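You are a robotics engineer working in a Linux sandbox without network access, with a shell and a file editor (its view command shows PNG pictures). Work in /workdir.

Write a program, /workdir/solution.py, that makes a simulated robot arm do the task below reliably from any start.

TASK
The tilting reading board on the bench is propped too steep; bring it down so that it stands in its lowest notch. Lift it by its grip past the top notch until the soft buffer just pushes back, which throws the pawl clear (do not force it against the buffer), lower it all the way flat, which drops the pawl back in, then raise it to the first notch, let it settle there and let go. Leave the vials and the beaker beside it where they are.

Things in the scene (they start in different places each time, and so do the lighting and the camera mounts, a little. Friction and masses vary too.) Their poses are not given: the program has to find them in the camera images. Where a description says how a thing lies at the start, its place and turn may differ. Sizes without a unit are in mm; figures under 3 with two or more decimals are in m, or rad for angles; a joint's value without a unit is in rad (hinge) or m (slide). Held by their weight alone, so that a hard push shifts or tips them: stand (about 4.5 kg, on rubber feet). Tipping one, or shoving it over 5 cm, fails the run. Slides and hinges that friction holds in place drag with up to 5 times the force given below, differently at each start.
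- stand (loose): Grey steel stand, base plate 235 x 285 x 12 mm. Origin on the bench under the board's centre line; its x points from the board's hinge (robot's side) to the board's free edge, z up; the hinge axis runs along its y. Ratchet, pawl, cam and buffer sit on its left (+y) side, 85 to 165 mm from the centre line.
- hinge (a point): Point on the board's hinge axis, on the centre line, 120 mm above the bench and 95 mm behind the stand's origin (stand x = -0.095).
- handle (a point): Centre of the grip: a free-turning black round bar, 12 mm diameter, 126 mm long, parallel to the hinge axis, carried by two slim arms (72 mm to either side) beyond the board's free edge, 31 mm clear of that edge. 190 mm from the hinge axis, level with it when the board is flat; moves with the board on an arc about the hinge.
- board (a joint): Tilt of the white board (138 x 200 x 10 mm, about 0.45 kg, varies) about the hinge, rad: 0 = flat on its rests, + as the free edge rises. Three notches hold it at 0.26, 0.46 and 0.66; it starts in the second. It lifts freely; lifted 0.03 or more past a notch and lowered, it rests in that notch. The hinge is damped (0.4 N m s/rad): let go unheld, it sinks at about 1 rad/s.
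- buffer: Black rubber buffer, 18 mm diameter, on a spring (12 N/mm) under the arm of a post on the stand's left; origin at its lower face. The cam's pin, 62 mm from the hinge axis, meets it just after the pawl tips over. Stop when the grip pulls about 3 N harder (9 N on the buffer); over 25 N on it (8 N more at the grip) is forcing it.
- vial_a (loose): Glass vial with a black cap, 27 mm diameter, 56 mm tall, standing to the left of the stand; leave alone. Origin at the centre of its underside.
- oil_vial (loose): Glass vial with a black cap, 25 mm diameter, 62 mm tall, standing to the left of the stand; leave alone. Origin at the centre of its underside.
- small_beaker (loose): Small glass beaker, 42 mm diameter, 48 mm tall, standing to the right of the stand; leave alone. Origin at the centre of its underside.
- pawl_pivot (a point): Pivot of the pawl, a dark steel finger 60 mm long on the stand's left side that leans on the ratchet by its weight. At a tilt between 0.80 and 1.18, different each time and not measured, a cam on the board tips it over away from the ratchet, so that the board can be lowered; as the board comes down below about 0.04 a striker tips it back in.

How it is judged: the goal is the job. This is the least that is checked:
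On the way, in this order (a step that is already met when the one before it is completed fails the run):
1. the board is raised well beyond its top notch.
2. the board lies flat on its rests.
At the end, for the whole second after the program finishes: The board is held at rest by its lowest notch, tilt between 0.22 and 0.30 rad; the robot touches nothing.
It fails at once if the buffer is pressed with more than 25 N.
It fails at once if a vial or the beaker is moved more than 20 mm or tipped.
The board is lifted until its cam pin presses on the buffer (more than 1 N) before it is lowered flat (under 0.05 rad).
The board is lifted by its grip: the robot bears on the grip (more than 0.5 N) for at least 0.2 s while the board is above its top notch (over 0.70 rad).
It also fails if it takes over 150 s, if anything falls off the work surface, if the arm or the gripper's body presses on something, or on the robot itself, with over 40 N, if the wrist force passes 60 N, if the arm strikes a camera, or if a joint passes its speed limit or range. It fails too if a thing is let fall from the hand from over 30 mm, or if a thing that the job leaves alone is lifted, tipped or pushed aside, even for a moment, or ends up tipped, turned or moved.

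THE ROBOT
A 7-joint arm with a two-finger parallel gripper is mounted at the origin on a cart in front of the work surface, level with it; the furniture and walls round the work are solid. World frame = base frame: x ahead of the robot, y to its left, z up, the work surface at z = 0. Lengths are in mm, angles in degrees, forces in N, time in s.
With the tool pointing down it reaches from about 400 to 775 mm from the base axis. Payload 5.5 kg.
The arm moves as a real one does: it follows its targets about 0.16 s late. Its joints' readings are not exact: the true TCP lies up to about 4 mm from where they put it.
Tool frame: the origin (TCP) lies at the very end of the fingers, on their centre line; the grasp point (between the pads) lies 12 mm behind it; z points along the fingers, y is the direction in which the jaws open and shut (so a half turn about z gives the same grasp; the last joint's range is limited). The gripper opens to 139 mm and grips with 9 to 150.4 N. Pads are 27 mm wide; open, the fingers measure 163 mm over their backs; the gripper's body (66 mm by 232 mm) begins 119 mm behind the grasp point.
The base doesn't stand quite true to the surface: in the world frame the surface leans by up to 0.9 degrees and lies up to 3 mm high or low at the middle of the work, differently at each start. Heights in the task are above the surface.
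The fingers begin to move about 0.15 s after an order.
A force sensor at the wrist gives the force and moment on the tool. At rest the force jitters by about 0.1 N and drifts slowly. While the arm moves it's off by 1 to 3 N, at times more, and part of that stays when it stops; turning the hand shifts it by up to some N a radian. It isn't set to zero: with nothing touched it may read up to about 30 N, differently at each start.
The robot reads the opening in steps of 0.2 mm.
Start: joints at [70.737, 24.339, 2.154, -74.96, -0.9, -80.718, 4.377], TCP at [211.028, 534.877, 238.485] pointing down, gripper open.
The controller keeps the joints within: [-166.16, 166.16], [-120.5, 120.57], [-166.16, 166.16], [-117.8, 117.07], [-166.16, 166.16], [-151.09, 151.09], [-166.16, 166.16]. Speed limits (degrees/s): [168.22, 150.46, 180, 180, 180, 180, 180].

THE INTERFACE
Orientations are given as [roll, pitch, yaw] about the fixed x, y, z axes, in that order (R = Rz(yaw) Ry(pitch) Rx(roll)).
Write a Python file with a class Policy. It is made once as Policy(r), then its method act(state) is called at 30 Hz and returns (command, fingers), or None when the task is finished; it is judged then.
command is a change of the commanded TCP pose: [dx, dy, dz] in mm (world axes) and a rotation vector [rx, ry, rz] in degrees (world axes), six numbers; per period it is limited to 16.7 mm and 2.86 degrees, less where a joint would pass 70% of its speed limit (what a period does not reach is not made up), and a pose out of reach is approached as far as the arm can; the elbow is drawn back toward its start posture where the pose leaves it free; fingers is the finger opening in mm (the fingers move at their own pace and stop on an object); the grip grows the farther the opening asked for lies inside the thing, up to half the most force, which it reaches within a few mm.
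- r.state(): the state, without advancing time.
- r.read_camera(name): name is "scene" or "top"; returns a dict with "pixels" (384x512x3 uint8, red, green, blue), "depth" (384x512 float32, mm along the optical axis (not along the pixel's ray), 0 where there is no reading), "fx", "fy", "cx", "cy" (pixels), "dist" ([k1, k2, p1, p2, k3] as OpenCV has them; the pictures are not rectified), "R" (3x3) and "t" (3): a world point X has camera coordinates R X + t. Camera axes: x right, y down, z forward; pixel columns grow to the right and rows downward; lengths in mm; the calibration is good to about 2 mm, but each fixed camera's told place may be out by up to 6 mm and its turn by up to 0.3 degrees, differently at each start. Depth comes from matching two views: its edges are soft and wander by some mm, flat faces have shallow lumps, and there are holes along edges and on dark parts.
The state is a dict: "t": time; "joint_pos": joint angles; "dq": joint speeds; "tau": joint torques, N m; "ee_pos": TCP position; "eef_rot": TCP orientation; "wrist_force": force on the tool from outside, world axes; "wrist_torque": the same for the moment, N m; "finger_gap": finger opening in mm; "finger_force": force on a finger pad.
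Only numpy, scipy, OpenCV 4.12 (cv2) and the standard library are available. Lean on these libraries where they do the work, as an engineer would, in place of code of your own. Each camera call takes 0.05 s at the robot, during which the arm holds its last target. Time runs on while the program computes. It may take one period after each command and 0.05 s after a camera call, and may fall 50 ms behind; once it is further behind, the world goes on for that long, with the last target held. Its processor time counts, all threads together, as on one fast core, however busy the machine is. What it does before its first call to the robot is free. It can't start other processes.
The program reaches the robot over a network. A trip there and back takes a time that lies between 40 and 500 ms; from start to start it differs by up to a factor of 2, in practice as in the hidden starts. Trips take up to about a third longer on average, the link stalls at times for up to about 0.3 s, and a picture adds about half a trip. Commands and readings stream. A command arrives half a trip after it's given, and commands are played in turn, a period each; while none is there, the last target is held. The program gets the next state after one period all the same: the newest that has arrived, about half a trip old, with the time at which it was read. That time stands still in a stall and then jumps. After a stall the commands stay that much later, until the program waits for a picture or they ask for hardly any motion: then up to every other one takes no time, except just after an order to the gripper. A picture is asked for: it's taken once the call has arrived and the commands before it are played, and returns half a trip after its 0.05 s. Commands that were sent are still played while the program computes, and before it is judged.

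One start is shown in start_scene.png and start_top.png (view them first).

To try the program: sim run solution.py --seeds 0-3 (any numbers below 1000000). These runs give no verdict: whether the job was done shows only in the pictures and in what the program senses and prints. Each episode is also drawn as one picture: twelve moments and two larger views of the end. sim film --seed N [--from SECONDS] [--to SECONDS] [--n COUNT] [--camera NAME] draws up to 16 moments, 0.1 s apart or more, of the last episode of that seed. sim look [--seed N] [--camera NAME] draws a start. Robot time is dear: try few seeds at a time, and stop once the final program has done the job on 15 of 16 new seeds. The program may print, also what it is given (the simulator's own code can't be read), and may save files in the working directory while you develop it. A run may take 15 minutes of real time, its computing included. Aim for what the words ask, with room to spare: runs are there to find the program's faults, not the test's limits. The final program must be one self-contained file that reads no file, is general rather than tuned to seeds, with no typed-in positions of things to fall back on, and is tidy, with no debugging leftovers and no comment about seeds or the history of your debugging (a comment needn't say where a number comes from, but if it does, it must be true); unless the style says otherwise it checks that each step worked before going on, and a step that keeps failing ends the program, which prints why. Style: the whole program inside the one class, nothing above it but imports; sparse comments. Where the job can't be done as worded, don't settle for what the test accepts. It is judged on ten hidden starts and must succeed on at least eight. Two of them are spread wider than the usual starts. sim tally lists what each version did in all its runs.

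View /workdir/start_scene.png

View /workdir/start_top.png

```bash
cd /workdir; ls -la; sim --help; sim run --help; sim film --help; sim look --help; nproc; python3 -c "import matplotlib; print('mpl')"; python3 -V
```

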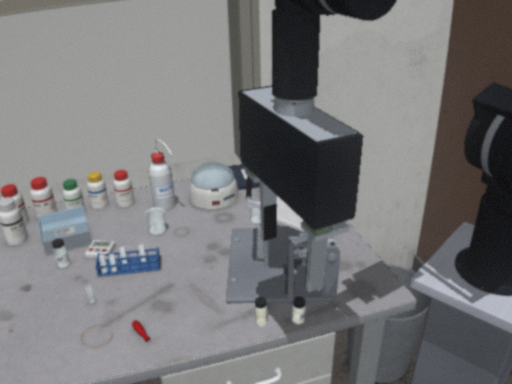

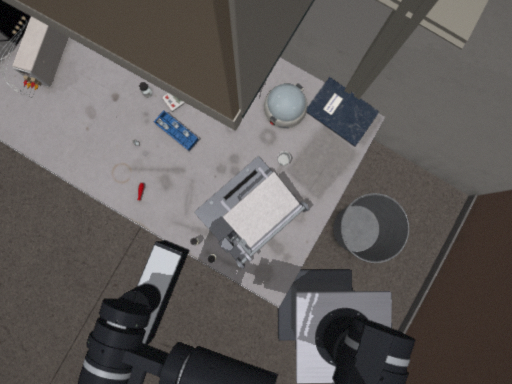

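```text
total 588
drwxr-xr-x  3 agent agent   4096 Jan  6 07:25 .
drwxr-xr-x 23 root  root    4096 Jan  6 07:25 ..
drwxr-xr-x  2 agent agent   4096 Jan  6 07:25 pics
-rw-r--r--  1 agent agent 289176 Jan  1  1970 start_scene.png
-rw-r--r--  1 agent agent 298196 Jan  1  1970 start_top.png
usage: sim [-h] {run,look,film,tally} ...

positional arguments:
  {run,look,film,tally}

options:
  -h, --help            show this help message and exit
usage: sim run [-h] [--seeds SEEDS] [--film] program

positional arguments:
  program

options:
  -h, --help     show this help message and exit
  --seeds SEEDS
  --film
usage: sim film [-h] [--seed SEED] [--from START] [--to STOP] [--n N]
                [--camera CAMERA]

options:
  -h, --help       show this help message and exit
  --seed SEED
  --from START
  --to STOP
  --n N
  --camera CAMERA
usage: sim look [-h] [--seed SEED] [--camera CAMERA]

options:
  -h, --help       show this help message and exit
  --seed SEED
  --camera CAMERA
4
Python 3.13.15
Traceback (most recent call last):
  File "<string>", line 1, in <module>
    import matplotlib; print('mpl')
    ^^^^^^^^^^^^^^^^^
ModuleNotFoundError: No module named 'matplotlib'
```

```bash
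cd /workdir; mkdir -p data; cat > cap.py <<'E'
import numpy as np, pickle, time, os
class Policy:
    def __init__(s, r):
        s.r=r
        st=r.state(); print(st)
        d={'st':st}
        for n in ('scene','top'):
            d[n]=[r.read_camera(n) for _ in range(3)]
            print(n, r.state()['t'])
        k=len(os.listdir('/workdir/data'))
        pickle.dump(d,open('/workdir/data/c%d_%d.pkl'%(k,os.getpid()),'wb'))
        print(k,{k:v for k,v in d['top'][0].items() if k not in('pixels','depth')})
        print({k:v for k,v in d['scene'][0].items() if k not in('pixels','depth')})
    def act(s,st):
        return None
E
sim run cap.py --seeds 0-3; ls data pics
```

```text
seed 0: ran (5.71 s)
  peaks (forces smoothed over 0.04 s; joint_speed as a share of its limit): {'wrist_N': 0.05, 'joint_speed': 0.0}
  printed:
    {'t': 0.0, 'joint_pos': array([ 70.73611228,  24.37307036,   2.16110533, -74.96129719,
            -0.88974242, -80.72174302,   4.37988286]), 'dq': array([-0.15525491, -0.06267652, -0.13119516,  0.00072913,  0.06585114,
            0.24870769,  0.0152739 ]), 'tau': array([-1.05087938e-01, -6.25588403e+01, -3.26441482e+00,  2.86077659e+01,
           -1.89799369e+00, -3.74310172e-02,  2.29776476e-02]), 'ee_pos': array([210.88118313, 534.84407505, 238.1219584 ]), 'eef_rot': array([-1.79989408e+02,  4.05793279e-02,  6.84689716e+01]), 'wrist_force': array([  7.09809277,  13.8949632 , -23.29016522]), 'wrist_torque': array([ 0.33260363, -0.41808548, -0.15036681]), 'finger_force': 0.0, 'finger_gap': 138.632}
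    scene 1.9333
    top 4.1417
    2 {'fx': 439.7136084905137, 'fy': 439.7136084905137, 'cx': 258.40706214721496, 'cy': 192.90691802452523, 'dist': array([-0.10682408,  0.        ,  0.        ,  0.        ,  0.        ]), 'R': array([[ 0.00265207, -0.99997593, -0.00641145],
           [-0.99307342, -0.00188053, -0.11748037],
           [ 0.11746549,  0.0066786 , -0.99305451]]), 't': array([ 319.58115444,  510.96284298, 1398.83299337])}
    {'fx': 500.2136894538786, 'fy': 500.2136894538786, 'cx': 257.4764394263145, 'cy': 204.2786741631734, 'dist': array([-0.1602051,  0.       ,  0.       ,  0.       ,  0.       ]), 'R': array([[-0.7575528 , -0.6521637 , -0.02821811],
           [-0.31967137,  0.40832591, -0.85503226],
           [ 0.56914319, -0.63871157, -0.5178065 ]]), 't': array([ 542.76052219,  150.34458932, 1151.62147308])}
seed 1: ran (5.17 s)
  peaks (forces smoothed over 0.04 s; joint_speed as a share of its limit): {'wrist_N': 0.04, 'joint_speed': 0.0}
  printed:
    {'t': 0.0, 'joint_pos': array([ 70.73813809,  24.33897043,   2.15916533, -75.00044107,
            -0.88878999, -80.71798774,   4.37674142]), 'dq': array([-0.12931684, -0.00891622,  0.18065467,  0.13772218,  0.08279494,
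            0.11367164,  0.07039308]), 'tau': array([-8.34547617e-01, -7.24502818e+01, -3.40465424e+00,  2.59174265e+01,
           -1.94328994e+00,  5.59721991e-02,  2.25124134e-02]), 'ee_pos': array([210.79010052, 534.5891546 , 238.20671923]), 'eef_rot': array([-1.79990523e+02,  4.18336673e-02,  6.84728241e+01]), 'wrist_force': array([  2.13892989, -13.06649553,  -6.00082807]), 'wrist_torque': array([-0.1401764 ,  0.04212147, -0.16126951]), 'finger_force': 0.0, 'finger_gap': 138.632}
    scene 1.7583
    top 3.6667
    1 {'fx': 439.7136084905137, 'fy': 439.7136084905137, 'cx': 258.40706214721496, 'cy': 192.90691802452523, 'dist': array([-0.10682408,  0.        ,  0.        ,  0.        ,  0.        ]), 'R': array([[-0.01917008, -0.99979879,  0.00590619],
           [-0.99654056,  0.01862915, -0.08099303],
           [ 0.08086671, -0.0074384 , -0.99669717]]), 't': array([ 312.09710633,  469.58507778, 1413.92494346])}
    {'fx': 500.2136894538786, 'fy': 500.2136894538786, 'cx': 257.4764394263145, 'cy': 204.2786741631734, 'dist': array([-0.1602051,  0.       ,  0.       ,  0.       ,  0.       ]), 'R': array([[-0.73036203, -0.68304228,  0.0049557 ],
           [-0.35848678,  0.37712617, -0.85396902],
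           [ 0.58142802, -0.62548309, -0.52030026]]), 't': array([ 590.81896925,  174.5965007 , 1144.02390232])}
seed 2: ran (5.09 s)
  peaks (forces smoothed over 0.04 s; joint_speed as a share of its limit): {'wrist_N': 0.03, 'joint_speed': 0.0}
  printed:
    {'t': 0.0, 'joint_pos': array([ 70.73974295,  24.3392966 ,   2.15983299, -74.99880224,
            -0.89113583, -80.71614415,   4.37779614]), 'dq': array([ 0.09480978,  0.05222503,  0.09096424, -0.12879911,  0.08491101,
            0.07907349,  0.00689167]), 'tau': array([ 7.02999913e-02, -7.35877697e+01, -3.24637758e+00,  2.57202302e+01,
           -1.87490271e+00, -5.57281700e-02, -4.11266459e-03]), 'ee_pos': array([210.79538398, 534.62061866, 238.21606101]), 'eef_rot': array([-1.79992308e+02,  3.85214857e-02,  6.84743354e+01]), 'wrist_force': array([ -0.52844924,  -5.12712226, -19.93909323]), 'wrist_torque': array([ 0.18474134,  0.27107931, -0.07616062]), 'finger_force': 0.0, 'finger_gap': 138.632}
    scene 1.6667
    top 3.6083
    0 {'fx': 439.7136084905137, 'fy': 439.7136084905137, 'cx': 258.40706214721496, 'cy': 192.90691802452523, 'dist': array([-0.10682408,  0.        ,  0.        ,  0.        ,  0.        ]), 'R': array([[-0.0292561 , -0.99943336, -0.01664453],
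           [-0.99271415,  0.03099856, -0.11643759],
           [ 0.11688757,  0.01311675, -0.99305853]]), 't': array([ 323.58161301,  484.06095289, 1419.77563431])}
    {'fx': 500.2136894538786, 'fy': 500.2136894538786, 'cx': 257.4764394263145, 'cy': 204.2786741631734, 'dist': array([-0.1602051,  0.       ,  0.       ,  0.       ,  0.       ]), 'R': array([[-0.73716938, -0.67566696, -0.00744786],
           [-0.34826729,  0.38936756, -0.85270323],
           [ 0.57904335, -0.62599287, -0.52234254]]), 't': array([ 549.29647455,  164.95630921, 1149.13231899])}
seed 3: ran (6.56 s)
  peaks (forces smoothed over 0.04 s; joint_speed as a share of its limit): {'wrist_N': 0.07, 'joint_speed': 0.0}
  printed:
    {'t': 0.0, 'joint_pos': array([ 70.73770239,  24.33878989,   2.15759561, -74.96126958,
            -0.88806   , -80.71832112,   4.37830475]), 'dq': array([ 0.01354384,  0.08587544, -0.02347782, -0.05172313, -0.01230007,
           -0.09996422,  0.01988022]), 'tau': array([ 9.09879395e-01, -7.34481855e+01, -2.83249592e+00,  2.85648607e+01,
           -1.77820516e+00, -2.20707377e-02,  2.78666145e-02]), 'ee_pos': array([210.90869825, 534.90969844, 238.46720857]), 'eef_rot': array([-1.79987578e+02,  2.95550942e-03,  6.84686700e+01]), 'wrist_force': array([ 6.50378112, -0.13221822,  0.40019832]), 'wrist_torque': array([-0.00173441, -0.08867058, -0.05121942]), 'finger_force': 0.0, 'finger_gap': 138.632}
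    scene 2.3
    top 4.975
    3 {'fx': 439.7136084905137, 'fy': 439.7136084905137, 'cx': 258.40706214721496, 'cy': 192.90691802452523, 'dist': array([-0.10682408,  0.        ,  0.        ,  0.        ,  0.        ]), 'R': array([[-0.01237145, -0.99988865, -0.00834501],
           [-0.99322235,  0.01325269, -0.11547174],
           [ 0.11556948,  0.0068599 , -0.99327571]]), 't': array([ 314.4890289 ,  484.1662741 , 1413.98724907])}
    {'fx': 500.2136894538786, 'fy': 500.2136894538786, 'cx': 257.4764394263145, 'cy': 204.2786741631734, 'dist': array([-0.1602051,  0.       ,  0.       ,  0.       ,  0.       ]), 'R': array([[-0.72544507, -0.68824737,  0.00670804],
           [-0.35258309,  0.36323364, -0.86240738],
           [ 0.59111303, -0.62799433, -0.50617044]]), 't': array([ 565.6368161 ,  183.60725994, 1146.29327066])}
4 run
data:
c0_882.pkl
c1_883.pkl
c2_878.pkl
c3_884.pkl

pics:
```

```bash
cd /workdir; cat > v.py <<'E'
import pickle,glob,cv2,numpy as np
fs=sorted(glob.glob('data/c*.pkl'))
rows=[]
for f in fs:
    d=pickle.load(open(f,'rb'))
    c=d['top'][0]
    im=c['pixels'][120:300,170:350,::-1]
    K=np.array([[c['fx'],0,c['cx']],[0,c['fy'],c['cy']],[0,0,1]])
    v,u=np.mgrid[:384,:512]
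    n=cv2.undistortPoints(np.stack([u,v],-1).reshape(-1,1,2).astype(float),K,c['dist']).reshape(384,512,2)
    P=(np.dstack([n,np.ones((384,512))])*c['depth'][...,None]-c['t'])@c['R']
    z=P[120:300,170:350,2]
    zc=cv2.applyColorMap(np.clip(z+10,0,255).astype(np.uint8),cv2.COLORMAP_TURBO); zc[c['depth'][120:300,170:350]==0]=0
    rows.append(np.vstack([cv2.resize(im,None,fx=3,fy=3,interpolation=cv2.INTER_CUBIC),cv2.resize(zc,None,fx=3,fy=3,interpolation=0)]))
cv2.imwrite('a.png',np.hstack(rows))
cv2.imwrite('b.png',np.vstack([np.hstack([cv2.resize(pickle.load(open(f,'rb'))['scene'][0]['pixels'][100:384,150:450,::-1],None,fx=2.5,fy=2.5,interpolation=cv2.INTER_CUBIC) for f in g]) for g in (fs[:2],fs[2:])]))
E
python3 v.py; ls pics; ls
```

View /workdir/a.png

View /workdir/b.png

```text
a.png
b.png
cap.py
data
pics
start_scene.png
start_top.png
v.py
```

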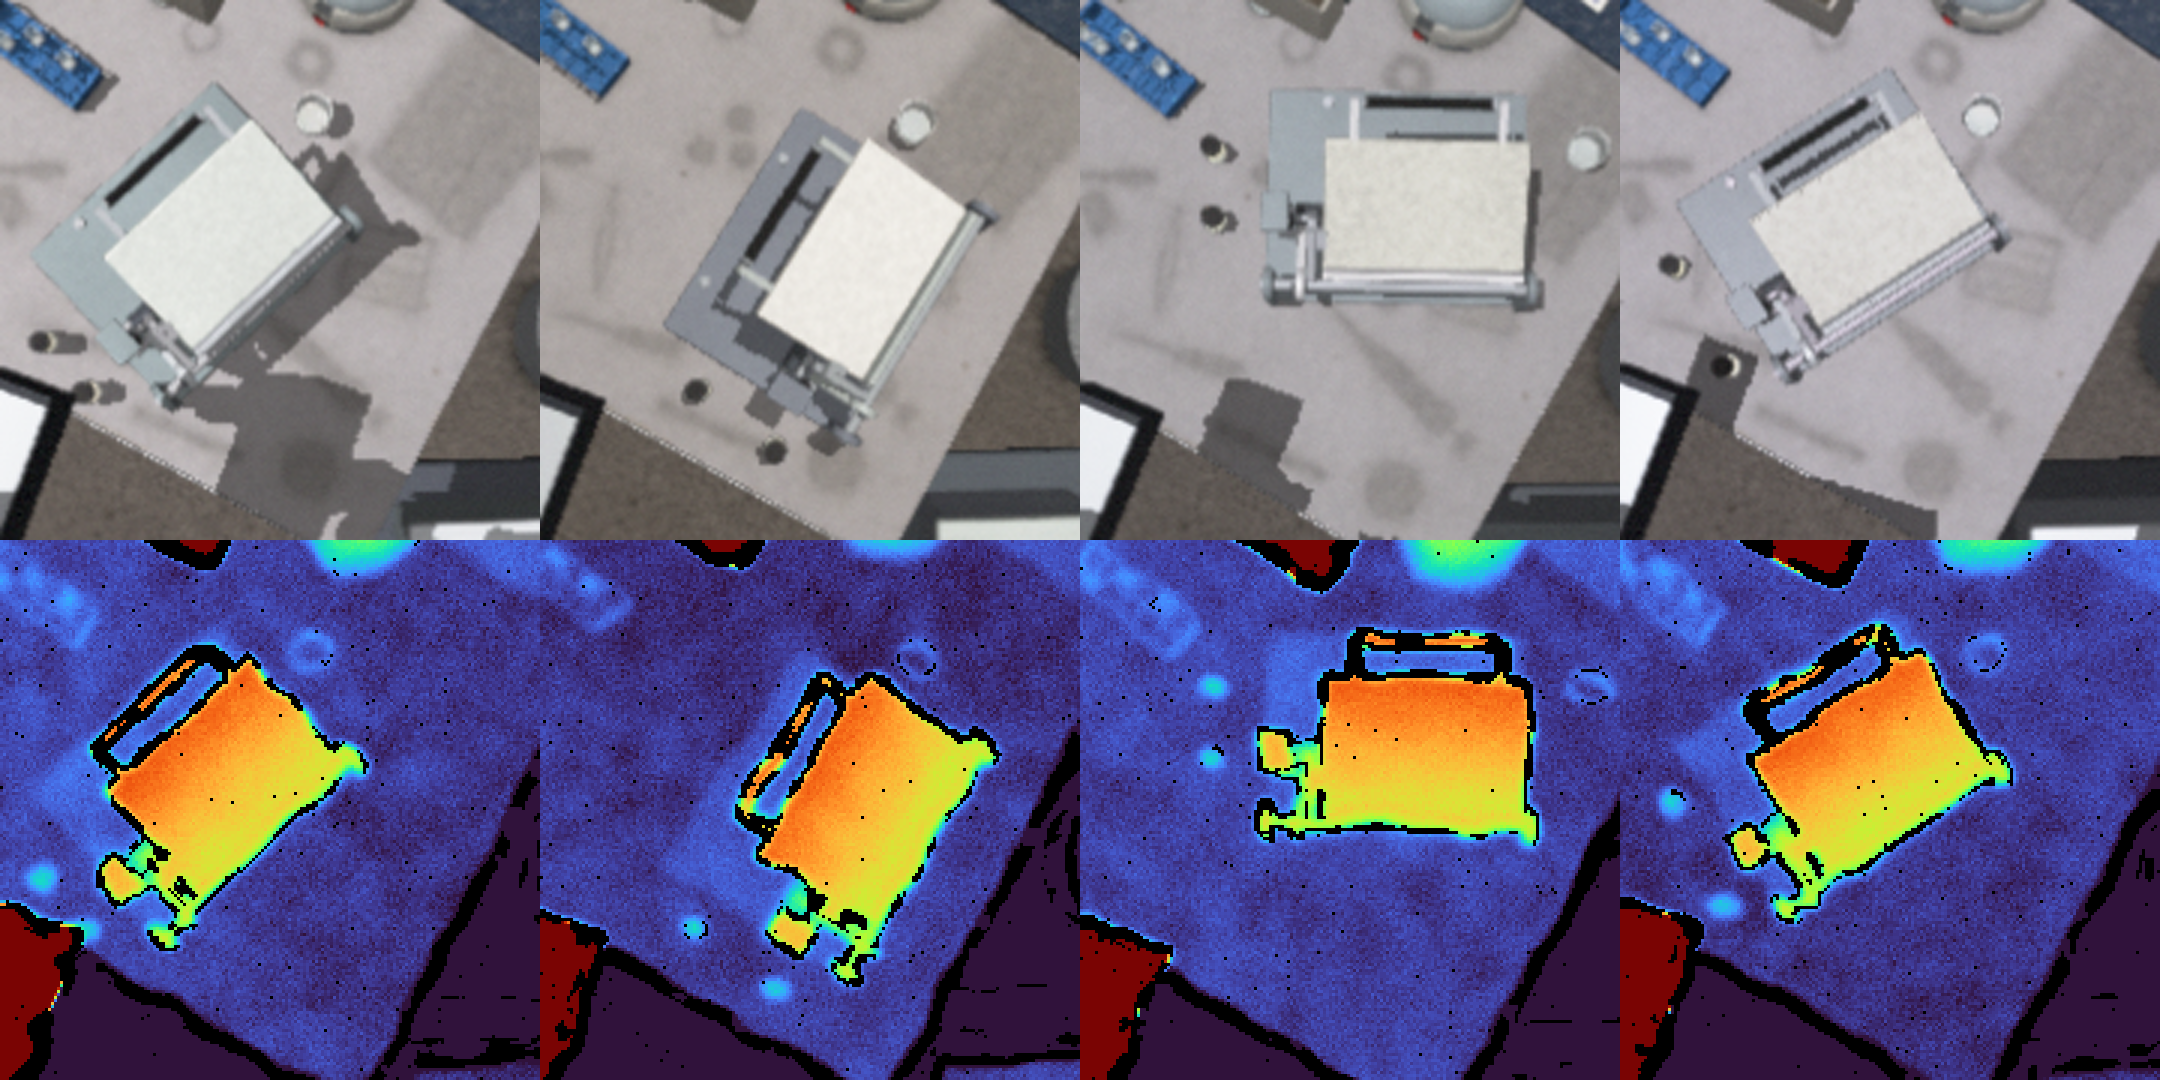

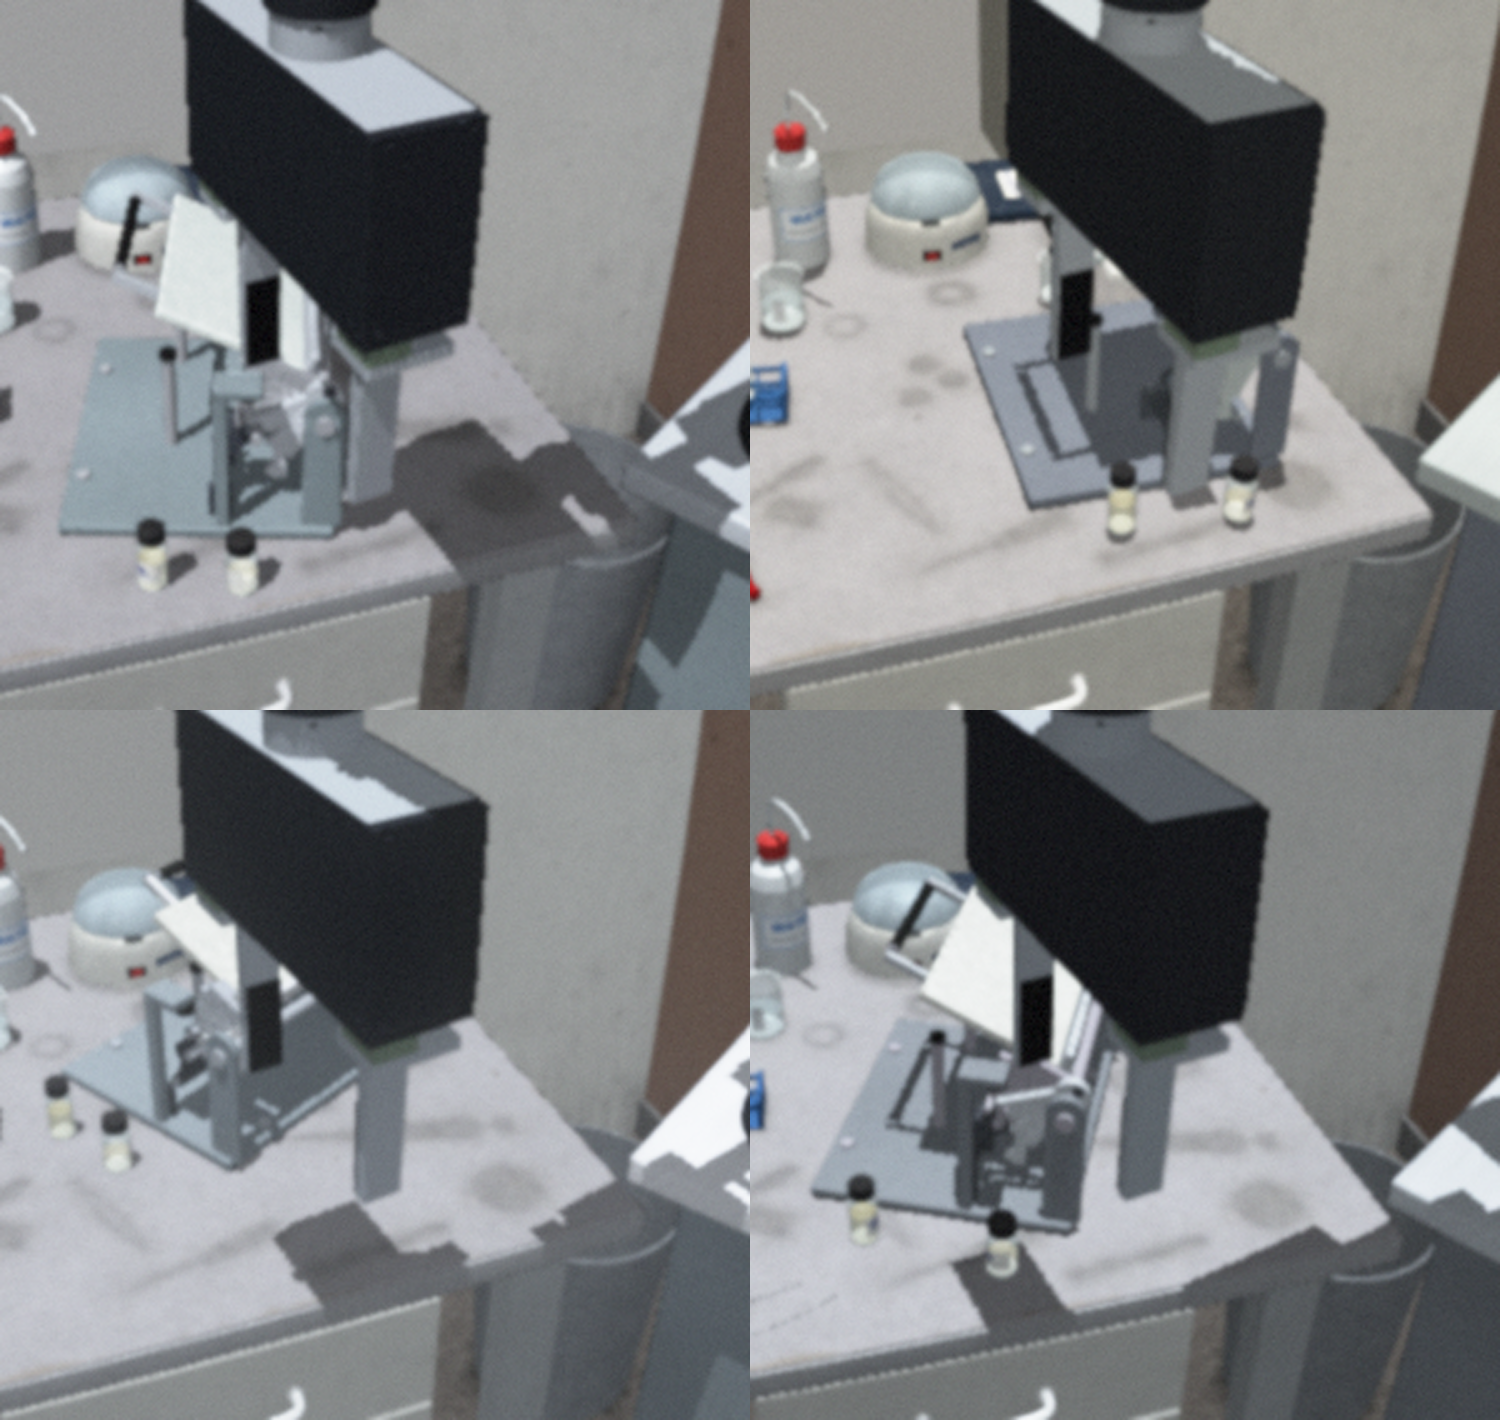

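```bash
cd /workdir; cat > per.py <<'E'
import cv2
import numpy as np
from scipy import ndimage, optimize
from scipy.spatial.transform import Rotation


class Per:
    RADIUS = 190.0
    HINGE_HEIGHT = 120.0
    NOTCHES = (0.26, 0.46, 0.66)

    @staticmethod
    def intrinsics(cam):
        return np.array([[cam["fx"], 0, cam["cx"]], [0, cam["fy"], cam["cy"]], [0, 0, 1.0]])

    def cloud(self, cam):
        rows, cols = cam["depth"].shape
        pixels = np.dstack(np.meshgrid(np.arange(cols), np.arange(rows))).astype(float)
        rays = cv2.undistortPoints(pixels.reshape(-1, 1, 2), self.intrinsics(cam), cam["dist"])
        rays = np.dstack([rays.reshape(rows, cols, 2), np.ones((rows, cols))])
        return (rays * cam["depth"][..., None] - cam["t"]) @ cam["R"]

    def sample(self, cam, image, points):
        uv = cv2.projectPoints(points, cv2.Rodrigues(cam["R"])[0], cam["t"], self.intrinsics(cam), cam["dist"])[0][:, 0]
        return ndimage.map_coordinates(image, uv[:, ::-1].T, order=1, mode="nearest")

    @staticmethod
    def fit_plane(points):
        design = np.c_[points[:, :2], np.ones(len(points))]
        keep = np.ones(len(points), bool)
        for _ in range(5):
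            plane = np.linalg.lstsq(design[keep], points[keep, 2], rcond=None)[0]
            error = np.abs(design @ plane - points[:, 2])
            keep = error < 3 * np.median(error) + 0.1
        return plane

    def find_board(self, cam, tilt):
        """Returns the hinge point, the stand's axes (columns) and the board's tilt, or None."""
        cloud, valid = self.cloud(cam), cam["depth"] > 0
        grey = cv2.cvtColor(cam["pixels"], cv2.COLOR_RGB2GRAY).astype(float)
        reach = np.hypot(cloud[..., 0], cloud[..., 1])
        near = valid & (reach > 200) & (reach < 900)
        raised = near & (cloud[..., 2] > 105) & (cloud[..., 2] < 230)
        labels, count = ndimage.label(ndimage.binary_opening(raised, np.ones((3, 3))) )
        found = []
        for label in range(1, count + 1):
            blob = ndimage.binary_fill_holes(labels == label) if (labels == label).sum() > 1500 else None
            if blob is None: continue
            core = ndimage.binary_erosion(blob, iterations=9) & valid
            if core.sum() < 400:
                continue
            points = cloud[core]
            centre = points.mean(0)
            bench = self.fit_plane(cloud[near & (np.abs(cloud[..., 2]) < 18) & (np.linalg.norm(cloud[..., :2] - centre[:2], axis=2) < 380)][::3])
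            slope = self.fit_plane(points)[:2] - bench[:2]
            print('  tilt',np.arctan(np.hypot(*slope)), 'yaw',np.degrees(np.arctan2(slope[1],slope[0])),'bench',bench[:2],bench@[*centre[:2],1], 'h',centre[2]-bench@[*centre[:2],1])
            if abs(np.arctan(np.hypot(*slope)) - tilt) < 0.15:
                found.append(self.fit_outline(cam, grey, bench, centre, np.arctan2(slope[1], slope[0]), tilt))
        return max(found,key=lambda f:f[0]) if found else None

    def fit_outline(self, cam, grey, bench, centre, yaw, tilt):
        up = np.array([-bench[0], -bench[1], 1.0]); up /= np.linalg.norm(up)
        # Pairs of points in the board's frame, the first lighter than the second.
        light, dark = [], []
        for y in np.linspace(-58, 58, 24):
            for side in (-1, 1):
                light.append([190 + side * 9, y, 0]); dark.append([190 + side * 3, y, 0])
        for y in np.linspace(-96, 96, 30):
            light.append([150, y, 5]); dark.append([156, y, 5])
        for x in np.linspace(35, 148, 20):
            for side in (-1, 1):
                light.append([x, side * 97, 5]); dark.append([x, side * 103, 5])
        model = Rotation.from_euler("y", -tilt).apply(np.array(light + dark))
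        def frame(p):
            left = np.cross(up, [np.cos(p[2]/100), np.sin(p[2]/100), 0]); left /= np.linalg.norm(left)
            axes = np.c_[np.cross(left, up), left, up]
            grip = np.array([p[0], p[1], bench @ [p[0], p[1], 1]])
            return grip + axes @ [-150, 0, self.HINGE_HEIGHT], axes
        def cost(p, image):
            hinge, axes = frame(p)
            a, b = self.sample(cam, image, model @ axes.T + hinge).reshape(2, -1)
            return -np.mean(np.tanh((a - b) / 0.5))
        log = np.log(grey + 10)
        p = np.r_[centre[:2] + 78 * np.array([np.cos(yaw), np.sin(yaw)]), yaw*100]
        print('  p0',p)
        blur = cv2.GaussianBlur(log, (0, 0), 1.0)
        p = optimize.brute(cost, [(p[0]-20,p[0]+20),(p[1]-20,p[1]+20),(p[2]-8,p[2]+8)], (blur,), Ns=11, finish=None)
        res = optimize.minimize(cost, p, (cv2.GaussianBlur(log,(0,0),0.6),), method="Nelder-Mead", options=dict(initial_simplex=p + np.vstack([np.zeros(3), 2 * np.eye(3)]), xatol=0.02))
        print('  p1',res.x,res.fun, np.degrees(res.x[2]/100))
        return (-res.fun, *frame(res.x))
E
cat > t.py <<'E'
from per import *
import pickle,glob,time
P=Per(); ims=[]
for f in sorted(glob.glob('data/c*.pkl')):
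    d=pickle.load(open(f,'rb')); print(f)
    for c in d['top']:
        t=time.time(); s,H,A=P.find_board(c,0.46); t=time.time()-t
    print(H,np.hypot(*(H+190*A[:,0])[:2]),t)
    X,Y=np.meshgrid(np.arange(-30,220,.5),np.arange(-130,130,.5))
    pts=Rotation.from_euler('y',-.46).apply(np.c_[X.ravel(),Y.ravel(),np.where(X.ravel()<170,5,0)])@A.T+H
    im=np.dstack([P.sample(c,c['pixels'][...,k],pts).reshape(X.shape) for k in (2,1,0)]).copy()
    q=lambda x,y:(int((x+30)*2),int((y+130)*2))
    cv2.rectangle(im,q(15,-100),q(153,100),(0,0,255));cv2.rectangle(im,q(184,-63),q(196,63),(0,0,255))
    ims.append(im)
    cl=P.cloud(c)
    for uv in [(238,118),(232,110),(200,80),(260,50),(150,50),(238,127)]: print(uv,cl[uv[1],uv[0]].round())
cv2.imwrite('a.png',np.hstack(ims))
z=cl[...,2]; zc=cv2.applyColorMap(np.clip(z/4+10,0,255).astype(np.uint8),cv2.COLORMAP_TURBO); zc[c['depth']==0]=0
cv2.imwrite('b.png',cv2.resize(np.hstack([c['pixels'][...,::-1],zc]),None,fx=1.8,fy=1.8))
E
python3 t.py
```

View /workdir/a.png

View /workdir/b.png

```text
data/c0_882.pkl
  tilt 0.4341971249562566 yaw 41.107783905164354 bench [0.0045007  0.01434495] 5.577468076803487 h 157.5248509316829
  p0 [518.60230427 397.47145168  71.74661773]
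  p1 [519.85288924 405.34443455  73.29766398] -0.653439100619398 41.99646794014073
  tilt 0.4381496013296781 yaw 39.75255386718789 bench [0.00359182 0.01303062] 5.456372788139941 h 157.03713199224856
  p0 [517.28206651 395.03532337  69.38129511]
  p1 [519.69789006 405.10112175  73.27783394] -0.6533361585167701 41.98510616617371
  tilt 0.4367874164997573 yaw 39.07898641537262 bench [0.00562535 0.01396487] 5.567252561184276 h 157.11314537178538
  p0 [519.12794388 395.26001124  68.20569813]
  p1 [520.05055526 405.24795688  73.22756686] -0.6536187157784384 41.95630525197208
[407.82856782 303.30696344 124.69791431] 697.6395251726613 0.8767874240875244
(238, 118) [508. 324. 852.]
(232, 110) [507. 330. 891.]
(200, 80) [529. 365. 950.]
(260, 50) [562. 289. 958.]
(150, 50) [562. 423. 972.]
(238, 127) [ 324.  290. 1472.]
data/c1_883.pkl
  tilt 0.43561894925554573 yaw 54.51474632994591 bench [-0.01302683  0.00156912] 3.451786124251754 h 158.47068504001012
  p0 [465.24816249 305.29398765  95.14618143]
  p1 [461.76349534 311.19860531  98.85680872] -0.7622673754109344 56.64077916023672
  tilt 0.4644039420312406 yaw 54.462938164845916 bench [-0.01589895  0.00113309] 3.585901527715574 h 157.93707892760705
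  p0 [464.4576734  305.39871796  95.05575913]
  p1 [461.2487236  311.09802128  98.87043575] -0.7620650850217374 56.648586872958745
  tilt 0.45406979565396793 yaw 55.38534739771583 bench [-0.01352397  0.00184521] 3.549999396983715 h 159.04320610195518
  p0 [462.97953245 306.35948523  96.66566695]
  p1 [461.66262265 311.25403225  98.86535357] -0.763481123359529 56.64567499503591
[380.82361404 185.73585522 123.96890183] 595.0919182133432 0.5709290504455566
(238, 118) [516. 336. 837.]
(232, 110) [511. 341. 896.]
(200, 80) [534. 376. 948.]
(260, 50) [571. 305. 944.]
(150, 50) [568. 433. 959.]
(238, 127) [ 360.  314. 1445.]
data/c2_878.pkl
  tilt 0.45788142030556744 yaw 1.376901143776983 bench [0.00455998 0.00555756] 6.312386873439934 h 157.64574682290993
  p0 [579.14315609 244.40561643   2.40314584]
  p1 [582.93994342 241.8848887   -1.2518222 ] -0.7170386036529494 -0.7172412861005166
  tilt 0.4756463374325066 yaw 0.035141881293904366 bench [0.00372199 0.00444134] 6.184974904027042 h 156.65096857211896
  p0 [5.76865883e+02 2.41895768e+02 6.13341534e-02]
  p1 [582.79733711 241.67312822  -1.28073616] -0.7161929488571711 -0.7338077639626636
  tilt 0.4579703361870794 yaw 1.6708119922537976 bench [0.0055752 0.0021226] 6.604290703505125 h 156.92578363049319
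  p0 [578.72450925 244.98376874   2.91611704]
  p1 [583.08010363 241.27373983  -1.36423757] -0.7155731380476104 -0.7816505503375454
[432.42738154 243.06712247 126.22623019] 667.2461042139139 0.5363986492156982
(238, 118) [518. 344. 856.]
(232, 110) [521. 351. 882.]
(200, 80) [550. 389. 919.]
(260, 50) [ 529.  313. 1049.]
(150, 50) [583. 451. 938.]
(238, 127) [ 342.  311. 1451.]
data/c3_884.pkl
  tilt 0.4771230324595326 yaw 32.81645714006528 bench [ 0.01445682 -0.00046347] 3.871062726732844 h 157.58715850561944
  p0 [531.30034505 363.71051384  57.27552259]
  p1 [536.99037337 364.82842482  56.63782991] -0.5984757902054769 32.45108614834118
  tilt 0.45900636321873756 yaw 33.56624214935074 bench [0.01369726 0.00053508] 3.8781116815379155 h 156.6260742739843
  p0 [531.26370595 364.33599239  58.5841443 ]
  p1 [536.82601238 365.06350386  56.70977503] -0.5987122114465071 32.492307661170436
  tilt 0.4714320167126075 yaw 31.420612863160947 bench [0.01446195 0.00164906] 3.691601353157698 h 157.74414418071868
  p0 [532.76190001 361.53431046  54.83931475]
  p1 [537.01196825 365.25598541  56.72101344] -0.5985225808625448 32.498746796631686
[408.78379022 284.46228383 122.81392779] 687.8891335324934 0.5422382354736328
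(238, 118) [495. 329. 873.]
(232, 110) [496. 335. 907.]
(200, 80) [516. 370. 963.]
(260, 50) [540. 298. 991.]
(150, 50) [546. 425. 986.]
(238, 127) [494. 332. 827.]
```

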